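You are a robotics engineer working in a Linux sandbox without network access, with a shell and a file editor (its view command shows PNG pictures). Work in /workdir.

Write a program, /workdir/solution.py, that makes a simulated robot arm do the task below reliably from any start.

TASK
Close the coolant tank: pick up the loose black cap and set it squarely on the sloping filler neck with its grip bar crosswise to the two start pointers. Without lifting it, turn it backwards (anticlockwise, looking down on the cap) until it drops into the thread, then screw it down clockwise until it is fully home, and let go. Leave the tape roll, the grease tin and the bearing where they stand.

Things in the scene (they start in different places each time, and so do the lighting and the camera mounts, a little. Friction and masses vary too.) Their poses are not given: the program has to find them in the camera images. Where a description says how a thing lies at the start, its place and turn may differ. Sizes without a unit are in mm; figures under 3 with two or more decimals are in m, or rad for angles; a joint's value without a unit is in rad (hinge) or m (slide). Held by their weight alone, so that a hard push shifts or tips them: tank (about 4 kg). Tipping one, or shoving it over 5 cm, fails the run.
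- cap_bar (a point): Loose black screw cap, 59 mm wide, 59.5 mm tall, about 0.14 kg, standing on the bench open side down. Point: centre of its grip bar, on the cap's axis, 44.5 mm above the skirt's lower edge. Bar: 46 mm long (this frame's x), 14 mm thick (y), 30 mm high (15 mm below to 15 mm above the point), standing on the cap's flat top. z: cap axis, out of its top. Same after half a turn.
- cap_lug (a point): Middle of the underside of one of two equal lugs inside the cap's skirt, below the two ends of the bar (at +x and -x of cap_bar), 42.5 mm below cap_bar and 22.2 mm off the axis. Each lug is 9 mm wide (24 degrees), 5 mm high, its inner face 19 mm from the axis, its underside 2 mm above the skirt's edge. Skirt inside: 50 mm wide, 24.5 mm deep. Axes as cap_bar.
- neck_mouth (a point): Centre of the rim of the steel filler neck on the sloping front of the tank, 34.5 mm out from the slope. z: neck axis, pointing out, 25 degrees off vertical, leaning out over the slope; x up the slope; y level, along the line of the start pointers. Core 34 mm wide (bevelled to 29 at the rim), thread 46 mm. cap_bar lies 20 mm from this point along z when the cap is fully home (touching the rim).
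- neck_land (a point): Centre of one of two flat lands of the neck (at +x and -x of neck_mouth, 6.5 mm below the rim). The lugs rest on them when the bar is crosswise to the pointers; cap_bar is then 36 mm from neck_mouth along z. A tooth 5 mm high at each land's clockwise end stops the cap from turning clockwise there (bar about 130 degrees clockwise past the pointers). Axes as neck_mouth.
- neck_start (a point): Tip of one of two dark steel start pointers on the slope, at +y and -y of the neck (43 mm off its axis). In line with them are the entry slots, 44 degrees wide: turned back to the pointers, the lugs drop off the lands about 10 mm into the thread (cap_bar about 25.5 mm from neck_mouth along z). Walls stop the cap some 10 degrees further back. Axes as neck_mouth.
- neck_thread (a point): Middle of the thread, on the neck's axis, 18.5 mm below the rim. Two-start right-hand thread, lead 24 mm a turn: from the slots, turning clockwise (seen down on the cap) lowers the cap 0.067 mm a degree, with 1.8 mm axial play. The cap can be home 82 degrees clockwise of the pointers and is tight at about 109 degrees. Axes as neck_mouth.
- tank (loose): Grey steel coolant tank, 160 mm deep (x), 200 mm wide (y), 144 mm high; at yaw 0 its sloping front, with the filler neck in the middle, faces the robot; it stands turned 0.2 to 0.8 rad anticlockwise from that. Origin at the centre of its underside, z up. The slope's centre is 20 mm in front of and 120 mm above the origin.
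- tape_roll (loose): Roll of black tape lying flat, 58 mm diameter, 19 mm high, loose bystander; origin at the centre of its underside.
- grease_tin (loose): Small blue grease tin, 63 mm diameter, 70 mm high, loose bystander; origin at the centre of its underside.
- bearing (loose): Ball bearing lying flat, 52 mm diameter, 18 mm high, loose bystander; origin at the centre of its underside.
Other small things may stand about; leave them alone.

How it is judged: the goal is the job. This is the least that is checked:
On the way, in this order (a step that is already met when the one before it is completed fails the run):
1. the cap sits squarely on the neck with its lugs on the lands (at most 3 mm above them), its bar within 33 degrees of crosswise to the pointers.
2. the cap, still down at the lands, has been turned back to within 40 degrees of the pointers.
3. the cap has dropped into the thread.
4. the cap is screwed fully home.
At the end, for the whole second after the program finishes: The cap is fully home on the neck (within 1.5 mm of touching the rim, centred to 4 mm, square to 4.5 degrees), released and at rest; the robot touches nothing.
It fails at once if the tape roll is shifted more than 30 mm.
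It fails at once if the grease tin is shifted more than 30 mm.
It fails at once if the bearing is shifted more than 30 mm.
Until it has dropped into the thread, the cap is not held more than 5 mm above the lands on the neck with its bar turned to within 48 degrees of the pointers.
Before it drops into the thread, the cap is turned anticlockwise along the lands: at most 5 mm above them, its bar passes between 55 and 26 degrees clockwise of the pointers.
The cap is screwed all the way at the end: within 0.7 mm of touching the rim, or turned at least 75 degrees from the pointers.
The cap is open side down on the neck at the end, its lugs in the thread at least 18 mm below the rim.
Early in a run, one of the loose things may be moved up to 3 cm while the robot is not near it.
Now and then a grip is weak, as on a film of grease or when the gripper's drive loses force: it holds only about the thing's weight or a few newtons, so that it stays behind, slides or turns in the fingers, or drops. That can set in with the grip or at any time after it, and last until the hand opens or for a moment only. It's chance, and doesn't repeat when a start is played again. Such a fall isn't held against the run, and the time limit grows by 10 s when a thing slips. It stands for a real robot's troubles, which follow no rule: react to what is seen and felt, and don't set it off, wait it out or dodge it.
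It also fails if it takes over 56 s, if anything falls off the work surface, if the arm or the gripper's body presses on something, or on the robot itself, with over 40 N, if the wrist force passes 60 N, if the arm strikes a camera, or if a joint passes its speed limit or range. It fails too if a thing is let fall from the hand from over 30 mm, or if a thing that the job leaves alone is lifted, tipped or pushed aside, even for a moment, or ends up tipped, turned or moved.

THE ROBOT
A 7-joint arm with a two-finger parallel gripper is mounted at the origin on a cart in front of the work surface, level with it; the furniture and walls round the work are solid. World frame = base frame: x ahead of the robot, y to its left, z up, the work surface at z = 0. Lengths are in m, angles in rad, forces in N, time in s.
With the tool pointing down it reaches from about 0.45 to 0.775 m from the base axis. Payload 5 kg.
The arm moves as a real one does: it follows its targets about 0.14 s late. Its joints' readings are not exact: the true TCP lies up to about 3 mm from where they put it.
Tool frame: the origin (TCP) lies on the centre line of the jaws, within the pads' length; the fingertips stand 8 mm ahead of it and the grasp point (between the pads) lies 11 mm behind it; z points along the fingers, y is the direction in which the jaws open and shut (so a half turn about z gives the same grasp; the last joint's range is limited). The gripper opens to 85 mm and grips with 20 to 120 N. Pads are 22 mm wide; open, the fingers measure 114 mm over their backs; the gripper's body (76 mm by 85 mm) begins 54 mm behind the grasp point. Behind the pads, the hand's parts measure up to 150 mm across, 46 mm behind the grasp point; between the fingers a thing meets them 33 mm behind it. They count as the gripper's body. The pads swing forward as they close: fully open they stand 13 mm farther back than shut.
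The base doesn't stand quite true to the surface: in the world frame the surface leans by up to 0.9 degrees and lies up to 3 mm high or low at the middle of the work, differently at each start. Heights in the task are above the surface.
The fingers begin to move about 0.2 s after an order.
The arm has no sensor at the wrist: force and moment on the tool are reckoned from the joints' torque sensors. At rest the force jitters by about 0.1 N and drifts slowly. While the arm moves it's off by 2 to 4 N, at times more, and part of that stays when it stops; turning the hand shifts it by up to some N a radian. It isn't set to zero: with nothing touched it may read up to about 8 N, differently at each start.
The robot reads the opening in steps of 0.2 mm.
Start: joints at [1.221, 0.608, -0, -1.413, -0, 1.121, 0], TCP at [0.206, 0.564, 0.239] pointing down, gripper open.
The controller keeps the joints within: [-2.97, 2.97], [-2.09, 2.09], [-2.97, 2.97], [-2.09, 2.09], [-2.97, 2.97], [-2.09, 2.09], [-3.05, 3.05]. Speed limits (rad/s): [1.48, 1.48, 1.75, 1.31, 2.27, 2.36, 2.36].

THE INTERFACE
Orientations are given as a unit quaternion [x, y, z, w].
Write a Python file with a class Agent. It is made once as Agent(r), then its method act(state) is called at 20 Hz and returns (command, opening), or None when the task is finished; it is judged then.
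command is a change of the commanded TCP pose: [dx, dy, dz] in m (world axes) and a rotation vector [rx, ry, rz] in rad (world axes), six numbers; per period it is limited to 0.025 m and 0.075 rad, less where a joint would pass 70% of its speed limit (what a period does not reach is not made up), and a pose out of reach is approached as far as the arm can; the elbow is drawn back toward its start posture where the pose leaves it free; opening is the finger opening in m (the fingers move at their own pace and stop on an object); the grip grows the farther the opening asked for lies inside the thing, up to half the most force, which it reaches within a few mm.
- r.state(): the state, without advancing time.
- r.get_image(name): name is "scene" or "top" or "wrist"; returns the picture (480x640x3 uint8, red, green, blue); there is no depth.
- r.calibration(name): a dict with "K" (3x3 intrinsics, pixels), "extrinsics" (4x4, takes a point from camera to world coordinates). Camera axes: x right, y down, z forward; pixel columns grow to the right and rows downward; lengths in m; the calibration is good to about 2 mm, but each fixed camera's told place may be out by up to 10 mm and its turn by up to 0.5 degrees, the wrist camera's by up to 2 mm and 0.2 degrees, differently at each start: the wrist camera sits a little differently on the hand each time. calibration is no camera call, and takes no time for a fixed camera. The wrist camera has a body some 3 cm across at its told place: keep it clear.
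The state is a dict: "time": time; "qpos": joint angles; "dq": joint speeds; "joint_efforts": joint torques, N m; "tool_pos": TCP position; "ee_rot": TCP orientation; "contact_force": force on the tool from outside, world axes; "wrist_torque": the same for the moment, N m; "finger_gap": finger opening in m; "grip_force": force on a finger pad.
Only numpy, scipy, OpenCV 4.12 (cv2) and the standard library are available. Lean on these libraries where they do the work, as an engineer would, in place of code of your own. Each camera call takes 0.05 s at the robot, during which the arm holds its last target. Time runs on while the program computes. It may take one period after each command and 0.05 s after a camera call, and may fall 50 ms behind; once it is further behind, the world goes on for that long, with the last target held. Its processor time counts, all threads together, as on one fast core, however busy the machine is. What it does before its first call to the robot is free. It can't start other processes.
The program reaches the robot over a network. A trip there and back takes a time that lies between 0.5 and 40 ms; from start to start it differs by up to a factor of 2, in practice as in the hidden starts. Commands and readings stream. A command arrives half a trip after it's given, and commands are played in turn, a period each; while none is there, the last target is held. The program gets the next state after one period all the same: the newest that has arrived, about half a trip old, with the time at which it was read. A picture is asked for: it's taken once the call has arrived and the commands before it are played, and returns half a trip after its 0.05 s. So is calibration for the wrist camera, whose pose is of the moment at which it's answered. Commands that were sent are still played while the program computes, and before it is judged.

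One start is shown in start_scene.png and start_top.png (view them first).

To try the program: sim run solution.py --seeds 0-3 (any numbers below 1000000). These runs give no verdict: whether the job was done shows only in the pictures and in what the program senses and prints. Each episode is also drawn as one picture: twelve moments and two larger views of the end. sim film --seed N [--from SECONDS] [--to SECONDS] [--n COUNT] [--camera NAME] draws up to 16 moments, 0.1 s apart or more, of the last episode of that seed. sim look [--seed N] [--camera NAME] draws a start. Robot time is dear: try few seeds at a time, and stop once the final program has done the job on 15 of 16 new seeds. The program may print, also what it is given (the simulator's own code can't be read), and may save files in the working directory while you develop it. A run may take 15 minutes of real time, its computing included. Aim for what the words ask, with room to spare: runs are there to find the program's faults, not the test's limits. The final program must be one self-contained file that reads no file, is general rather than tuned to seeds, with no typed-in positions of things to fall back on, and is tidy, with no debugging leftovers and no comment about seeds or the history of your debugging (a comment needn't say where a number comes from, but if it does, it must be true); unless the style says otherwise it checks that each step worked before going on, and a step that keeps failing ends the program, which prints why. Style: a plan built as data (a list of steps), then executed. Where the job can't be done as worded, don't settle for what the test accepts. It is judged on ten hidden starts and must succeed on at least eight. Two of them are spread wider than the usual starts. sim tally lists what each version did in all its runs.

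View /workdir/start_scene.png

View /workdir/start_top.png

```bash
cd /workdir; ls -la; sim --help; sim run --help; sim look --help; sim film --help; nproc; python3 -V
```

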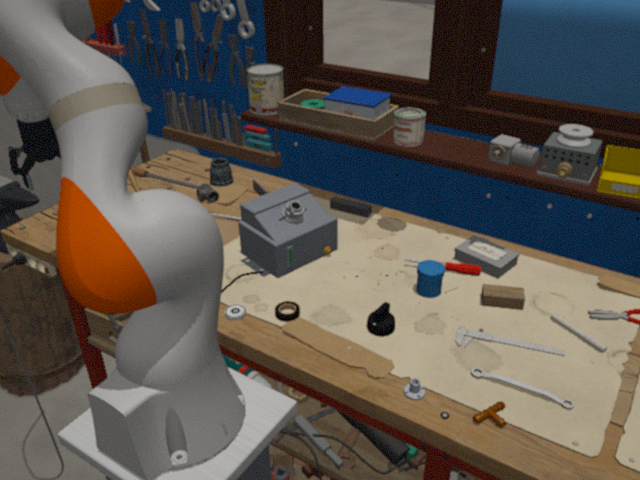

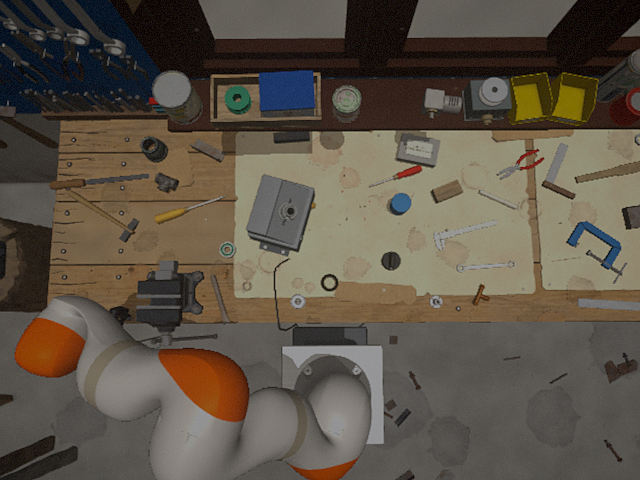

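```text
total 1060
drwxr-xr-x  3 agent agent   4096 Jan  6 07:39 .
drwxr-xr-x 23 root  root    4096 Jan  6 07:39 ..
drwxr-xr-x  2 agent agent   4096 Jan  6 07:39 pics
-rw-r--r--  1 agent agent 552129 Jan  1  1970 start_scene.png
-rw-r--r--  1 agent agent 518346 Jan  1  1970 start_top.png
usage: sim [-h] {run,look,film,tally} ...

positional arguments:
  {run,look,film,tally}

options:
  -h, --help            show this help message and exit
usage: sim run [-h] [--seeds SEEDS] [--film] program

positional arguments:
  program

options:
  -h, --help     show this help message and exit
  --seeds SEEDS
  --film
usage: sim look [-h] [--seed SEED] [--camera CAMERA]

options:
  -h, --help       show this help message and exit
  --seed SEED
  --camera CAMERA
usage: sim film [-h] [--seed SEED] [--from START] [--to STOP] [--n N]
                [--camera CAMERA]

options:
  -h, --help       show this help message and exit
  --seed SEED
  --from START
  --to STOP
  --n N
  --camera CAMERA
4
Python 3.13.15
```

```bash
cd /workdir; for s in 1 2 3; do sim look --seed $s --camera top; done; sim look --seed 1 --camera wrist; ls pics; sim tally; python3 -c "import cv2,scipy,numpy;print(cv2.__version__,scipy.__version__,numpy.__version__)"; python3 -c "import matplotlib"
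```

```text
picture: /workdir/pics/look_1.png
picture: /workdir/pics/look_2.png
picture: /workdir/pics/look_3.png
picture: /workdir/pics/look_4.png
look_1.png
look_2.png
look_3.png
look_4.png
no runs yet
4.12.0 1.16.1 2.3.5
Traceback (most recent call last):
  File "<string>", line 1, in <module>
    import matplotlib
ModuleNotFoundError: No module named 'matplotlib'
```

View /workdir/pics/look_1.png

View /workdir/pics/look_2.png

View /workdir/pics/look_3.png

View /workdir/pics/look_4.png

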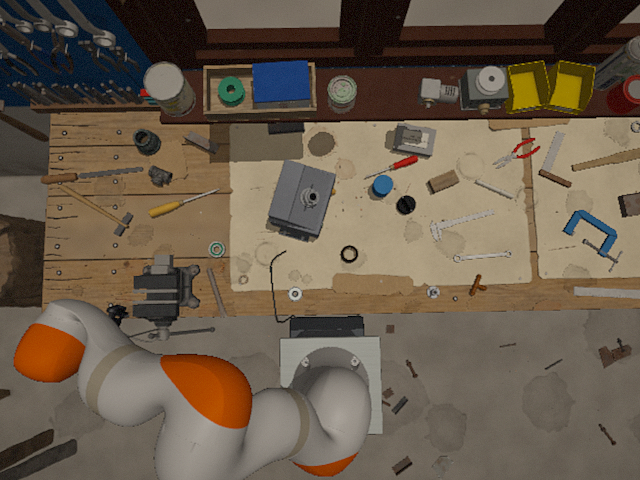

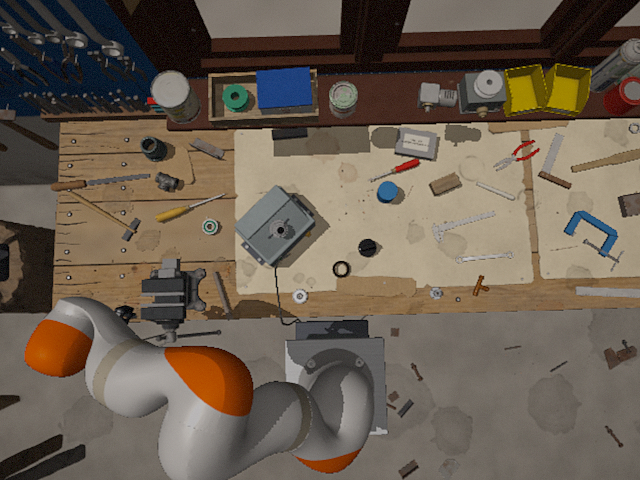

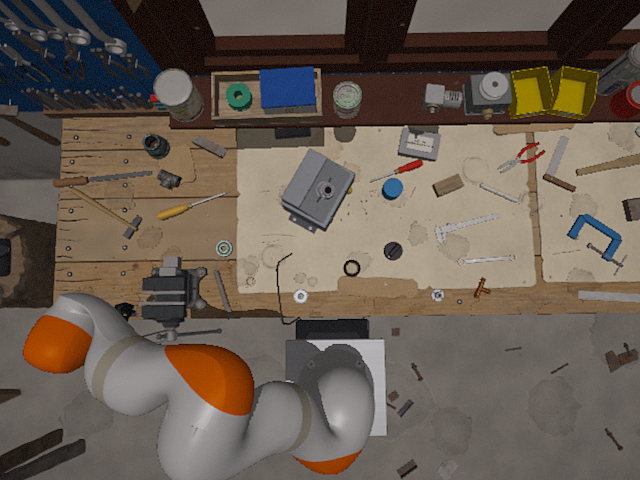

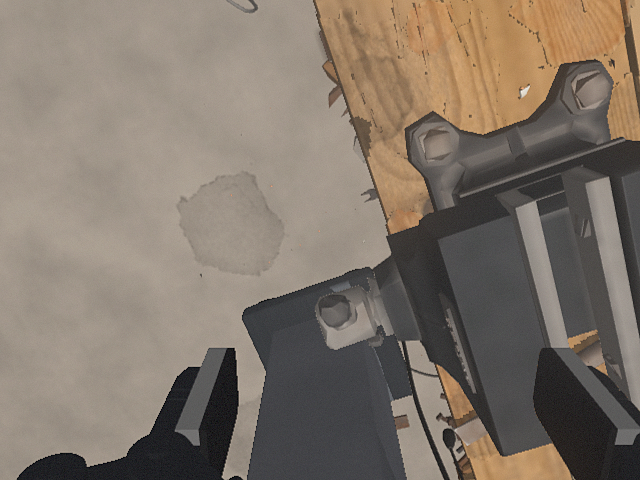

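```bash
cd /workdir; mkdir -p d; cat > probe.py <<'E'
import numpy as np, cv2, pickle
np.set_printoptions(precision=4,suppress=True,linewidth=150)
class Agent:
    def __init__(s,r):
        s.r=r
        print(r.state())
        for n in ("scene","top","wrist"):
            c=r.calibration(n); print(n,c)
    def act(s,st):
        return None
E
sim run probe.py --seeds 1
```

```text
seed 1: ran (1.31 s)
  peaks (forces smoothed over 0.04 s; joint_speed as a share of its limit): {'wrist_N': 0.03, 'joint_speed': 0.0}
  printed:
    {'time': 0.0, 'qpos': array([ 1.221 ,  0.6078,  0.    , -1.4132,  0.    ,  1.1206, -0.    ]), 'dq': array([-0.0012,  0.0005,  0.0013,  0.0019,  0.0007,  0.0018,  0.0007]), 'joint_efforts': array([  0.2423, -58.7841,  -0.0097,  25.7553,  -0.6002,  -0.6997,  -0.1852]), 'tool_pos': array([0.2056, 0.5637, 0.2393]), 'ee_rot': array([ 0.8194,  0.5733, -0.    ,  0.    ]), 'contact_force': array([-0.1729, -4.0604, -1.1728]), 'wrist_torque': array([-0.1784,  0.0542, -0.1873]), 'grip_force': 0.0, 'finger_gap': 0.085306}
    scene {'K': array([[609.3193,   0.    , 306.0605],
           [  0.    , 609.3193, 240.0261],
           [  0.    ,   0.    ,   1.    ]]), 'extrinsics': array([[ 0.5576, -0.4536,  0.6952, -0.4786],
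           [-0.83  , -0.2934,  0.4744, -0.6308],
           [-0.0113, -0.8415, -0.5401,  0.8654],
           [ 0.    ,  0.    ,  0.    ,  1.    ]])}
    top {'K': array([[468.2502,   0.    , 323.9867],
           [  0.    , 468.2502, 238.1601],
           [  0.    ,   0.    ,   1.    ]]), 'extrinsics': array([[-0.019 , -0.9954,  0.0942,  0.316 ],
           [-0.9998,  0.0187, -0.0041,  0.0311],
           [ 0.0023, -0.0943, -0.9955,  1.5138],
           [ 0.    ,  0.    ,  0.    ,  1.    ]])}
    wrist {'K': array([[521.6923,   0.    , 325.3163],
           [  0.    , 521.6923, 242.1713],
           [  0.    ,   0.    ,   1.    ]]), 'extrinsics': array([[ 0.9394, -0.3246, -0.1106,  0.2158],
           [-0.3429, -0.8892, -0.3028,  0.6488],
           [-0.    ,  0.3223, -0.9466,  0.3752],
           [ 0.    ,  0.    ,  0.    ,  1.    ]])}
1 run
```

```bash
cd /workdir; cat > probe.py <<'E'
import numpy as np, cv2, pickle
from scipy.spatial.transform import Rotation as Rot
np.set_printoptions(precision=4,suppress=True,linewidth=150)
def down(yaw): return Rot.from_euler('z',yaw)*Rot.from_euler('x',np.pi)
class Agent:
    def __init__(s,r):
        s.r=r; s.g=s.run(); s.shots=[]; s.log=[]
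        st=r.state(); s.p=st['tool_pos'].copy(); s.R=Rot.from_quat(st['ee_rot']); s.o=0.085
    def shot(s,n):
        im=s.r.get_image(n); c=s.r.calibration(n); s.shots.append((n,im,c,s.r.state()))
        cv2.imwrite('d/p%d.png'%len(s.shots),im[...,::-1]); return im,c
    def move(s,p,R,T):
        n=int(T*20); p0,R0=s.p.copy(),s.R; rv=(R*R0.inv()).as_rotvec()
        for i in range(1,n+1):
            u=i/n; u=u*u*(3-2*u)
            pn=p0+(p-p0)*u; Rn=Rot.from_rotvec(rv*u)*R0
            c=np.r_[pn-s.p,(Rn*s.R.inv()).as_rotvec()]; s.p,s.R=pn,Rn
            yield c
        for i in range(10): yield np.zeros(6)
        st=s.st
        print(st['time'],st['tool_pos']-s.p,(Rot.from_quat(st['ee_rot'])*s.R.inv()).as_rotvec(),st['qpos'],st['contact_force'],st['wrist_torque'])
    def run(s):
        im,c=s.shot('top'); s.shot('scene')
        def bp(u,v,z):
            E=c['extrinsics']; d=E[:3,:3]@np.linalg.solve(c['K'],[u,v,1]); return E[:3,3]+d*(z-E[2,3])/d[2]
        neck=bp(311,198,.15); cap=bp(406,205,.04); print(neck,cap)
        yield from s.move(np.array([.3,.5,.33]),s.R,1)
        yield from s.move(neck+[-.03,0,.16],down(0),2.5); s.shot('wrist')
        yield from s.move(neck+[-.03,0,.07],down(0),1); s.shot('wrist')
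        for yaw in (1.2,):
            Rn=Rot.from_euler('z',yaw)*Rot.from_euler('y',-np.radians(25))
            z=Rn.as_matrix()[:,2]
            yield from s.move(neck+z*.09,Rn*down(0),2); s.shot('wrist'); s.shot('scene')
        yield from s.move(cap+[-.03,0,.25],down(0),2); s.shot('wrist')
        yield from s.move(cap+[-.01,0,.09],down(0),1.2); s.shot('wrist')
        s.o=0.014
        yield from s.move(cap+[-.01,0,.09],down(0),.6); s.shot('wrist')
        pickle.dump((s.shots,s.log),open('d/probe.pkl','wb'))
    def act(s,st):
        s.st=st; s.log.append((st,s.p.copy(),s.R.as_quat()))
        c=next(s.g,None)
        return None if c is None else (c,s.o)
E
sim run probe.py --seeds 1; python3 -c "
import cv2,numpy as np
I=[cv2.imread('d/p%d.png'%i) for i in (3,4,5,6)]
cv2.imwrite('d/m1.png',np.vstack([np.hstack(I[:2]),np.hstack(I[2:])]))
I=[cv2.imread('d/p%d.png'%i) for i in (7,8,9,2)]
cv2.imwrite('d/m2.png',np.vstack([np.hstack(I[:2]),np.hstack(I[2:])]))"
```

```text
seed 1: ran (15.7 s)
  peaks (forces smoothed over 0.04 s; joint_speed as a share of its limit): {'wrist_N': 1.33, 'joint_speed': 0.55}
  printed:
    [0.5648 0.0615 0.15  ] [ 0.5566 -0.2381  0.04  ]
    1.6167 [-0.  0. -0.] [ 0. -0. -0.] [ 1.0445  0.4915 -0.0211 -1.355   0.0103  1.2951 -0.1979] [ 0.3384 -2.7131  0.8441] [-0.0275 -0.047  -0.1616]
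    4.6167 [-0.  0. -0.] [-0.  0.  0.] [ 0.3049  0.4146 -0.2576 -1.5361  0.1101  1.2052  0.0287] [-6.9201 -2.8998 -2.4515] [-0.025   0.3789 -0.4049]
    6.1833 [-0.  0.  0.] [-0.  0.  0.] [ 0.2198  0.5057 -0.1422 -1.6414  0.0817  1.0003  0.051 ] [-6.6497 -3.6831 -0.4634] [-0.0778  0.2105 -0.4509]
    8.7583 [-0. -0. -0.] [-0.  0. -0.] [-0.4076  0.4927  0.3068 -1.7313  0.3714  0.8694 -1.5743] [-1.2933 -4.3883 -2.1593] [-0.5397  0.2762 -0.1428]
    11.3917 [ 0.  0. -0.] [-0. -0.  0.] [-0.3396  0.513  -0.1242 -1.4315  0.0653  1.2011 -0.4716] [-4.4492 -2.7735 -2.2018] [-0.0119  0.2948 -0.3295]
    13.1667 [-0.  0.  0.] [0. 0. 0.] [-0.3733  0.7403 -0.056  -1.5027  0.0482  0.9    -0.4446] [-5.7284 -3.2603 -0.9716] [-0.0611  0.2317 -0.4013]
    14.3333 [0. 0. 0.] [ 0. -0.  0.] [-0.3858  0.7399 -0.0373 -1.5027  0.0321  0.8996 -0.4333] [-5.6608 -3.2768 -0.9678] [-0.0489  0.2356 -0.3887]
seed 1 drawn, picture: /workdir/pics/film_2_1.png
1 run
```

View /workdir/d/m1.png

View /workdir/d/m2.png

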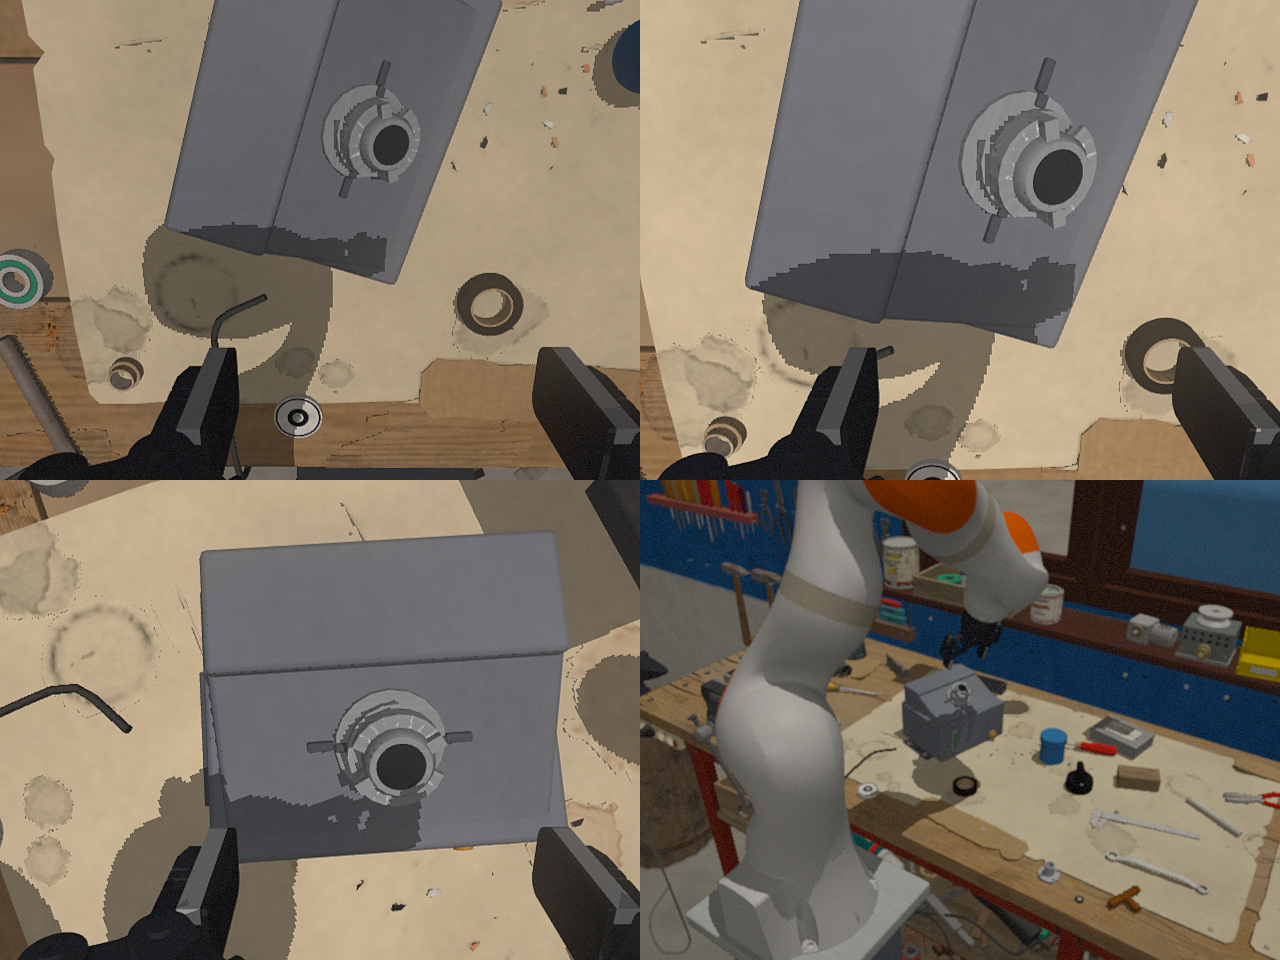

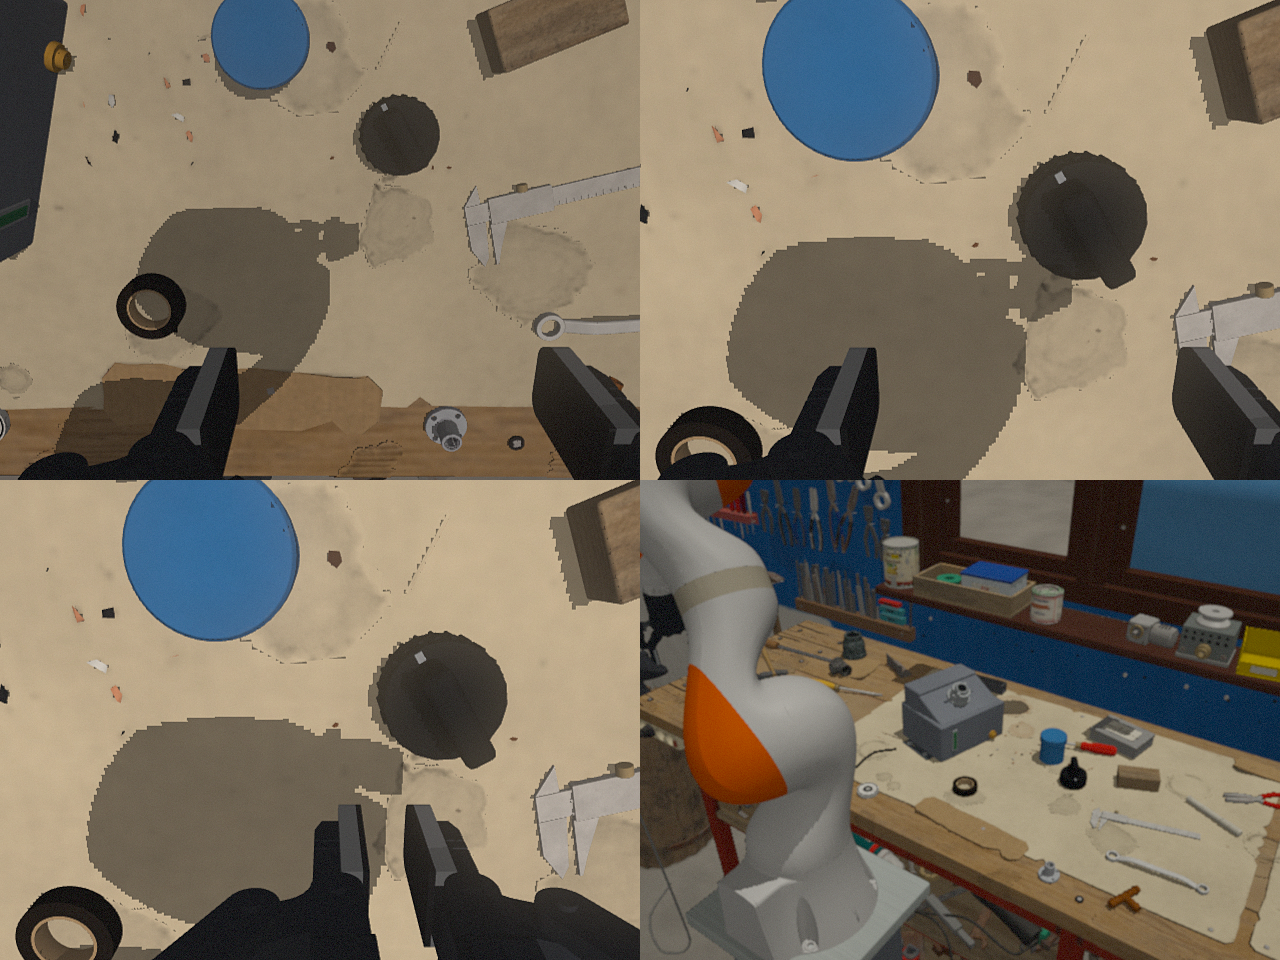

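```bash
cd /workdir; python3 -c "
import cv2,numpy as np
def z(i,x,y,h,g=1):
    im=cv2.imread('d/p%d.png'%i)[y-h:y+h,x-h:x+h]
    return cv2.resize(np.clip(im*float(g),0,255).astype('uint8'),(600,600),interpolation=cv2.INTER_CUBIC)
cv2.imwrite('d/m1.png',np.vstack([np.hstack([z(5,392,265,95,1.4),z(4,395,160,110,1.4)]),np.hstack([z(8,445,220,85,3.5),z(7,398,135,55,3.5)])]))
cv2.imwrite('d/m2.png',np.vstack([np.hstack([z(1,305,200,55,1.4),z(1,380,225,45,2)]),np.hstack([z(2,315,225,70,1.4),z(2,380,290,75,2)])]))
"
```

View /workdir/d/m1.png

View /workdir/d/m2.png

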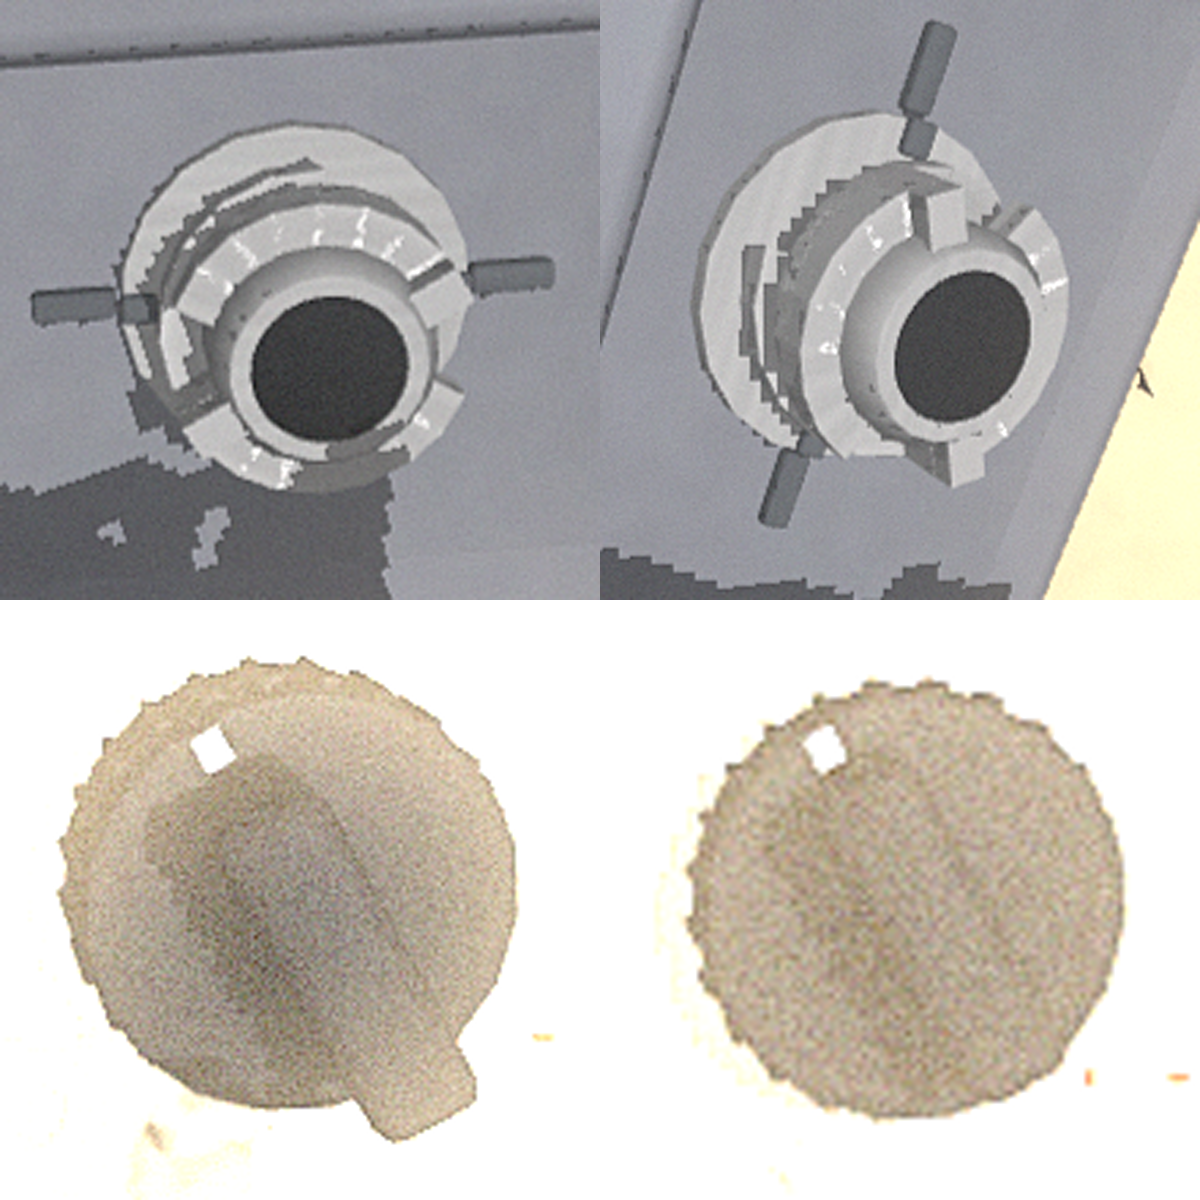

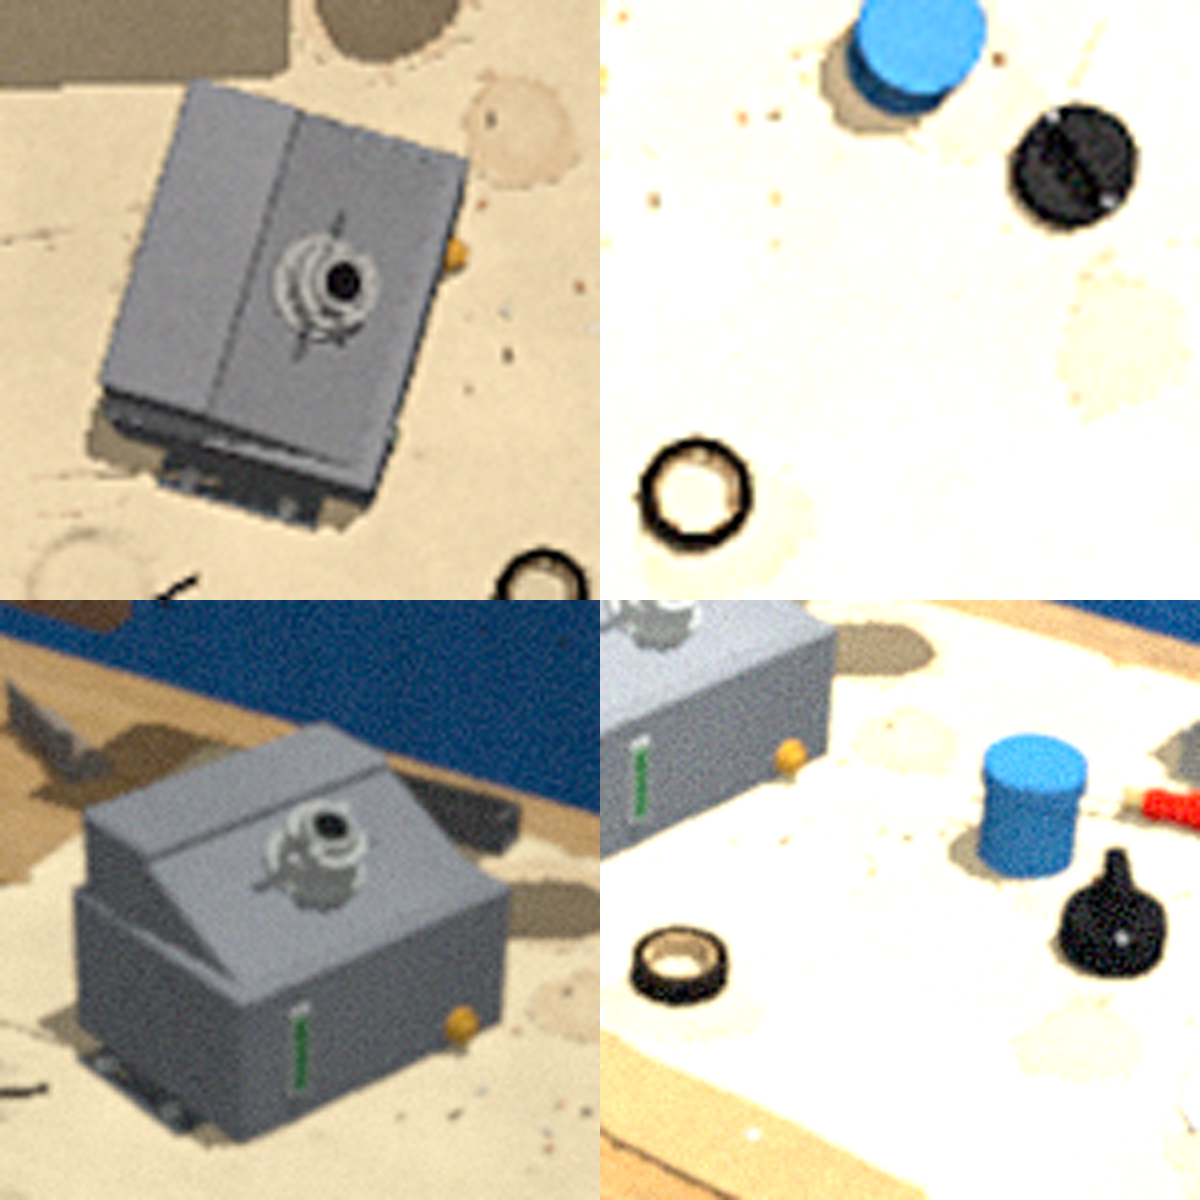

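```bash
cd /workdir; cat > g.py <<'E'
import numpy as np,cv2,pickle
from scipy.spatial.transform import Rotation as Rot
from scipy.optimize import least_squares
np.set_printoptions(precision=4,suppress=True,linewidth=150)
shots,log=pickle.load(open('d/probe.pkl','rb'))
def proj(c,P):
    E=c['extrinsics'];q=(P-E[:3,3])@E[:3,:3];return (q@c['K'].T)[...,:2]/q[...,2:]
C=[]
for i,(u,v) in ((2,(391,145)),(3,(417,176)),(4,(401,286))):
    im,c=shots[i][1:3];g=cv2.GaussianBlur(im.mean(2).astype('f4'),(0,0),.8)
    a=np.linspace(0,6.283,60,endpoint=False);r=np.arange(10,32,.1)
    pr=cv2.remap(g,(u+np.outer(np.cos(a),r)).astype('f4'),(v+np.outer(np.sin(a),r)).astype('f4'),cv2.INTER_CUBIC)
    k=np.argmax(pr[:,5:]-pr[:,:-5],1);rr=r[k]+.25
    C.append((c,np.c_[u+rr*np.cos(a),v+rr*np.sin(a)]))
def Rn(y): return (Rot.from_euler('z',y)*Rot.from_euler('y',-np.radians(25))).as_matrix()
def res(x):
    R=Rn(x[3]);o=[]
    for c,p in C:
        E=c['extrinsics'];d=np.c_[p,np.ones(len(p))]@np.linalg.inv(c['K']).T@E[:3,:3].T
        t=(x[:3]-E[:3,3])@R[:,2]/(d@R[:,2]);P=E[:3,3]+d*t[:,None]
        o.append(np.linalg.norm(P-x[:3],axis=1)-x[4])
    return np.concatenate(o)*1e3
s=least_squares(res,[.56,.06,.15,1.27,.012],loss='soft_l1',f_scale=.2);print(s.x,s.fun.reshape(3,-1).std(1),s.fun.reshape(3,-1).mean(1))
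R=Rn(1.27);out=[]
for i in (2,3,4):
    im,c=shots[i][1:3]
    a=(np.arange(600)-300)*.0002;X,Y=np.meshgrid(a,a)
    P=s.x[:3]+np.stack([-Y,-X,0*X-.0325],-1)@R.T
    uv=proj(c,P).astype('f4');o=cv2.remap(im,uv[...,0],uv[...,1],cv2.INTER_CUBIC)[...,::-1].copy()
    for r in (150,215): cv2.circle(o,(300,300),r,(0,0,255),1)
    cv2.line(o,(0,300),(600,300),(0,255,0),1);out.append(o)
cv2.imwrite('d/m1.png',np.hstack(out))
for sh in shots[2:]:
    if sh[0]=='wrist':
        st=sh[3];T=np.eye(4);T[:3,:3]=Rot.from_quat(st['ee_rot']).as_matrix();T[:3,3]=st['tool_pos'];print((np.linalg.inv(T)@sh[2]['extrinsics'])[:3].ravel())
for st,p,q in log[20:110:3]: print(round(st['time'],3),(st['tool_pos']-p)*1e3,st['contact_force'],st['wrist_torque'])
for st,p,q in log[-22:]: print(round(st['time'],3),st['finger_gap'],st['grip_force'])
E
python3 g.py
```

View /workdir/d/m1.png

```text
[0.5305 0.1625 0.3492 4.1426 0.1202] [2.0705 0.1069 0.038 ] [-0.0346  0.0001 -0.    ]
[-0.0002 -0.9466 -0.3223  0.0835  1.     -0.0002 -0.0001 -0.0196  0.     -0.3223  0.9466 -0.1358]
[-0.0002 -0.9466 -0.3223  0.0835  1.     -0.0002 -0.0001 -0.0196  0.     -0.3223  0.9466 -0.1358]
[-0.0002 -0.9466 -0.3223  0.0835  1.     -0.0002 -0.0001 -0.0196  0.     -0.3223  0.9466 -0.1358]
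[-0.0002 -0.9466 -0.3223  0.0835  1.     -0.0002 -0.0001 -0.0196  0.     -0.3223  0.9466 -0.1358]
[-0.0002 -0.9466 -0.3223  0.0835  1.     -0.0002 -0.0001 -0.0196  0.     -0.3223  0.9466 -0.1358]
[-0.0002 -0.9466 -0.3223  0.0835  1.     -0.0002 -0.0001 -0.0196  0.     -0.3223  0.9466 -0.1358]
1.117 [-5.7745  4.1125 -5.6709] [ 2.1931 -3.331  -1.3773] [-0.2519  0.0291 -0.221 ]
1.267 [-0.7496  0.6092 -0.7896] [ 0.6227 -2.7172  0.041 ] [-0.1022 -0.0065 -0.1366]
1.417 [-0.0859  0.0763 -0.0946] [ 0.24   -2.8602  0.7087] [-0.0319 -0.0406 -0.1455]
1.567 [-0.0085  0.0091 -0.0081] [ 0.2873 -2.8761  0.7076] [-0.0129 -0.0433 -0.1596]
1.717 [-1.0275  1.9553  0.089 ] [ 0.0893 -2.6089  0.7779] [-0.0107 -0.0348 -0.1551]
1.867 [-4.6622  8.5686  0.3164] [-1.2484 -2.3085 -0.7956] [-0.0919  0.0841 -0.112 ]
2.017 [-8.2532 15.4556  0.6764] [-0.636  -1.535  -1.4144] [-0.1233  0.1049 -0.1091]
2.167 [-11.3462  21.4328   0.9712] [-1.5386 -2.1409 -3.1661] [-0.2288  0.2313 -0.0815]
2.317 [-13.8698  26.3917   1.218 ] [-2.1683 -2.5868 -1.3718] [-0.1375  0.1555 -0.0797]
2.467 [-15.8379  30.3169   1.4075] [-1.8607 -4.1653 -1.8877] [-0.1865  0.1833 -0.1921]
2.617 [-17.2662  33.2067   1.5457] [ 0.1102 -2.9914 -1.8484] [-0.1616  0.1393 -0.24  ]
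2.767 [-18.1783  35.069    1.6259] [-2.7552 -3.2343 -0.6679] [-0.108   0.1205 -0.1435]
2.917 [-18.5727  35.9018   1.65  ] [-2.9599 -4.9537 -3.0028] [-0.2154  0.3202 -0.2916]
3.067 [-18.4509  35.7021   1.6292] [-3.8473 -3.0949 -0.4917] [-0.0847  0.1448 -0.1571]
3.217 [-17.8081  34.462    1.5696] [-3.033  -2.9115 -0.9266] [-0.0868  0.1581 -0.1841]
3.367 [-16.6455  32.171    1.4667] [-4.2197 -1.8532 -0.5593] [-0.0485  0.1522 -0.1083]
3.517 [-14.9356  28.8225   1.3172] [-3.1698 -1.7673 -1.4305] [-0.0523  0.1941 -0.1245]
3.667 [-12.6867  24.408    1.1213] [-4.7047 -3.6491 -0.2392] [-0.1158  0.1355 -0.3138]
3.817 [-9.8841 18.9408  0.8758] [-4.8527 -2.0997 -2.6905] [-0.0181  0.332  -0.189 ]
3.967 [-6.5317 12.4453  0.5704] [-5.4669 -3.7854 -1.5912] [-0.0889  0.257  -0.3764]
4.117 [-2.6     4.8847  0.2181] [-3.9228 -3.6488 -2.2392] [-0.0773  0.2735 -0.3336]
4.267 [-0.378   0.6699  0.0151] [-5.7963 -3.4131 -1.8121] [-0.051  0.291 -0.393]
4.417 [-0.045   0.078  -0.0025] [-6.8771 -2.6691 -2.2766] [-0.0071  0.3766 -0.3692]
4.567 [-0.0049  0.0083 -0.0028] [-6.8459 -2.8051 -2.5343] [-0.0139  0.3748 -0.402 ]
4.783 [ 0.0153 -0.0055  2.3731] [-6.8609 -2.7083 -1.9071] [-0.022   0.3575 -0.381 ]
4.933 [0.0837 0.0027 9.6745] [-6.5289 -3.8032 -0.6165] [-0.0638  0.2879 -0.4482]
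5.083 [ 0.1169  0.0024 15.3134] [-6.006  -2.481  -0.2976] [-0.0492  0.2219 -0.3405]
5.233 [ 0.1338  0.0076 17.8414] [-5.2429 -0.6988 -0.3838] [-0.0119  0.1836 -0.1964]
5.383 [ 0.1119  0.0081 17.0758] [-5.4473 -3.1977 -0.9022] [-0.0542  0.2005 -0.3852]
5.533 [ 0.0552 -0.0001 13.0158] [-4.3502 -2.0118 -1.5709] [-0.0168  0.209  -0.2731]
13.283 0.08492 0.0
13.333 0.08492 0.0
13.383 0.08492 0.0
13.433 0.08492 0.0
13.483 0.080481 0.0
13.533 0.073919 0.0
13.583 0.066971 0.0
13.633 0.05983 0.0
13.683 0.052303 0.0
13.733 0.044776 0.0
13.783 0.036863 0.0
13.833 0.02895 0.0
13.883 0.021037 0.0
13.933 0.014475 0.0
13.983 0.014089 0.0
14.033 0.014089 0.0
14.083 0.014089 0.0
14.133 0.014089 0.0
14.183 0.014089 0.0
14.233 0.014089 0.0
14.283 0.014089 0.0
14.333 0.014089 0.0
```

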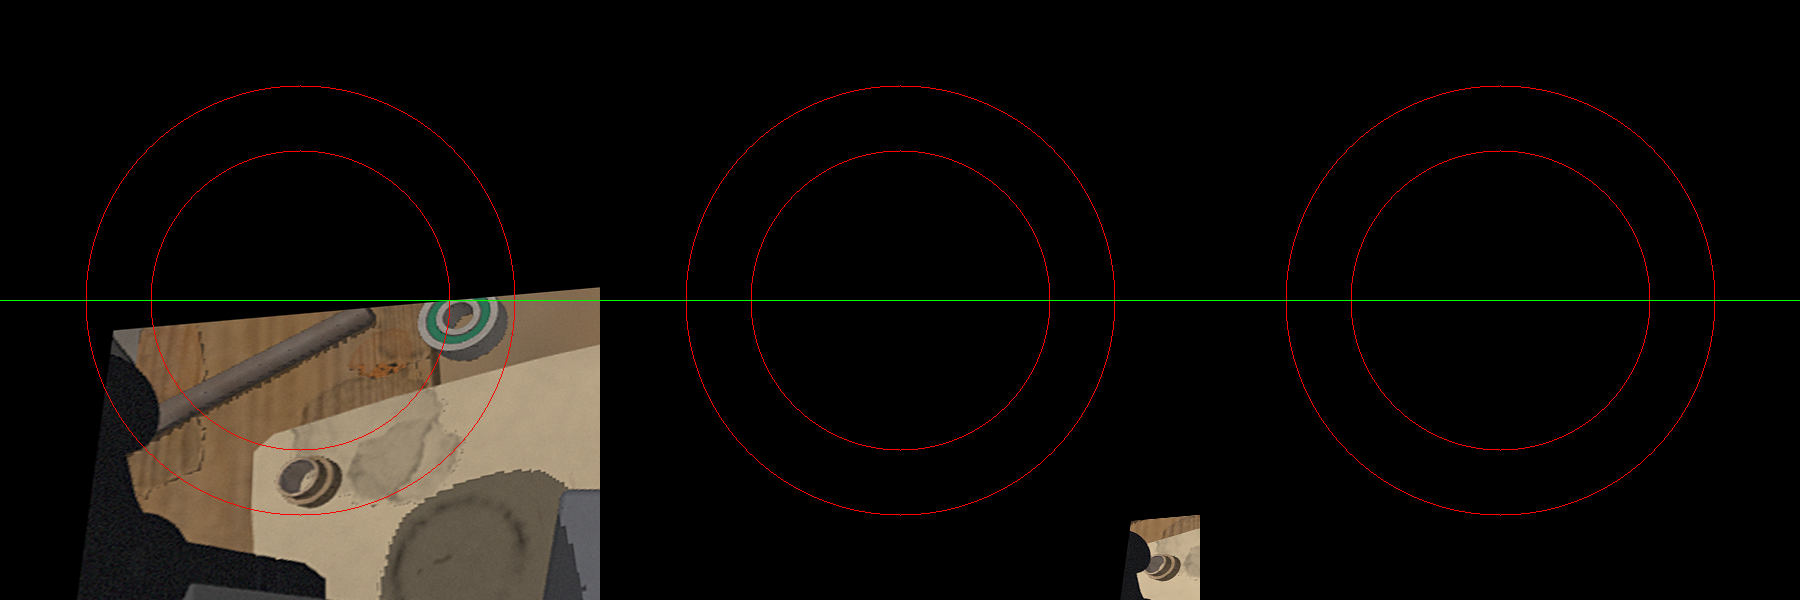

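```bash
cd /workdir; sed -i 's/R=Rn(x\[3\]);o=\[\]/R=Rn(1.27);o=[]/; s/s=least_squares(res,\[.56,.06,.15,1.27,.012\]/s=least_squares(res,[.565,.058,.15,1.27,.012],x_scale=.001/; /^for sh in shots/,$d' g.py; python3 g.py
```

View /workdir/d/m1.png

```text
[0.5744 0.0429 0.1436 1.27   0.012 ] [0.336  0.1763 0.6233] [-0.082   0.1068 -0.0876]
```

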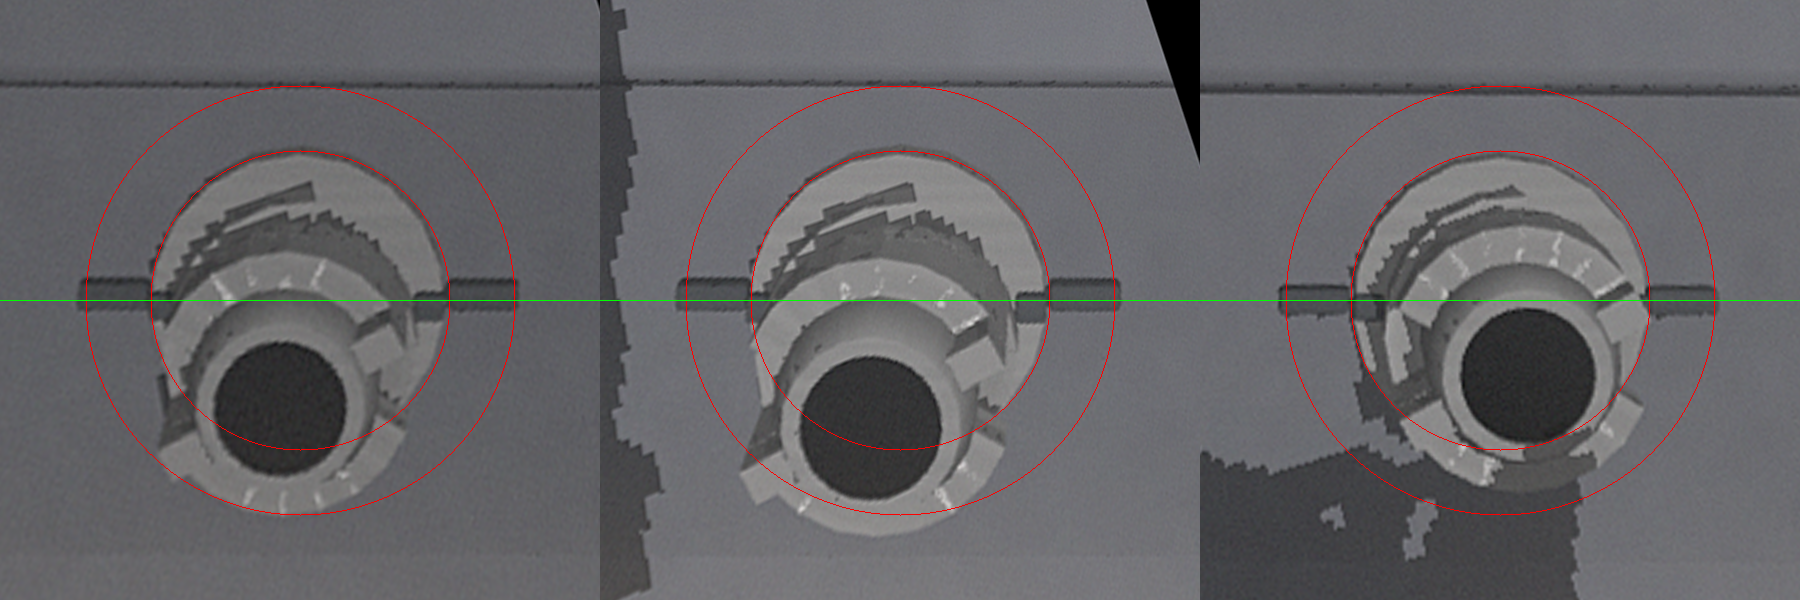

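```bash
cd /workdir; mkdir -p looks; for s in $(seq 4 33); do f=$(sim look --seed $s --camera top | awk '{print $2}'); mv $f looks/t$s.png; done; python3 -c "
import cv2,numpy as np
I=[cv2.imread('looks/t%d.png'%i)[100:330,190:510] for i in range(4,34)]
cv2.imwrite('d/m1.png',np.vstack([np.hstack(I[k:k+6]) for k in range(0,30,6)]))"
```

View /workdir/d/m1.png

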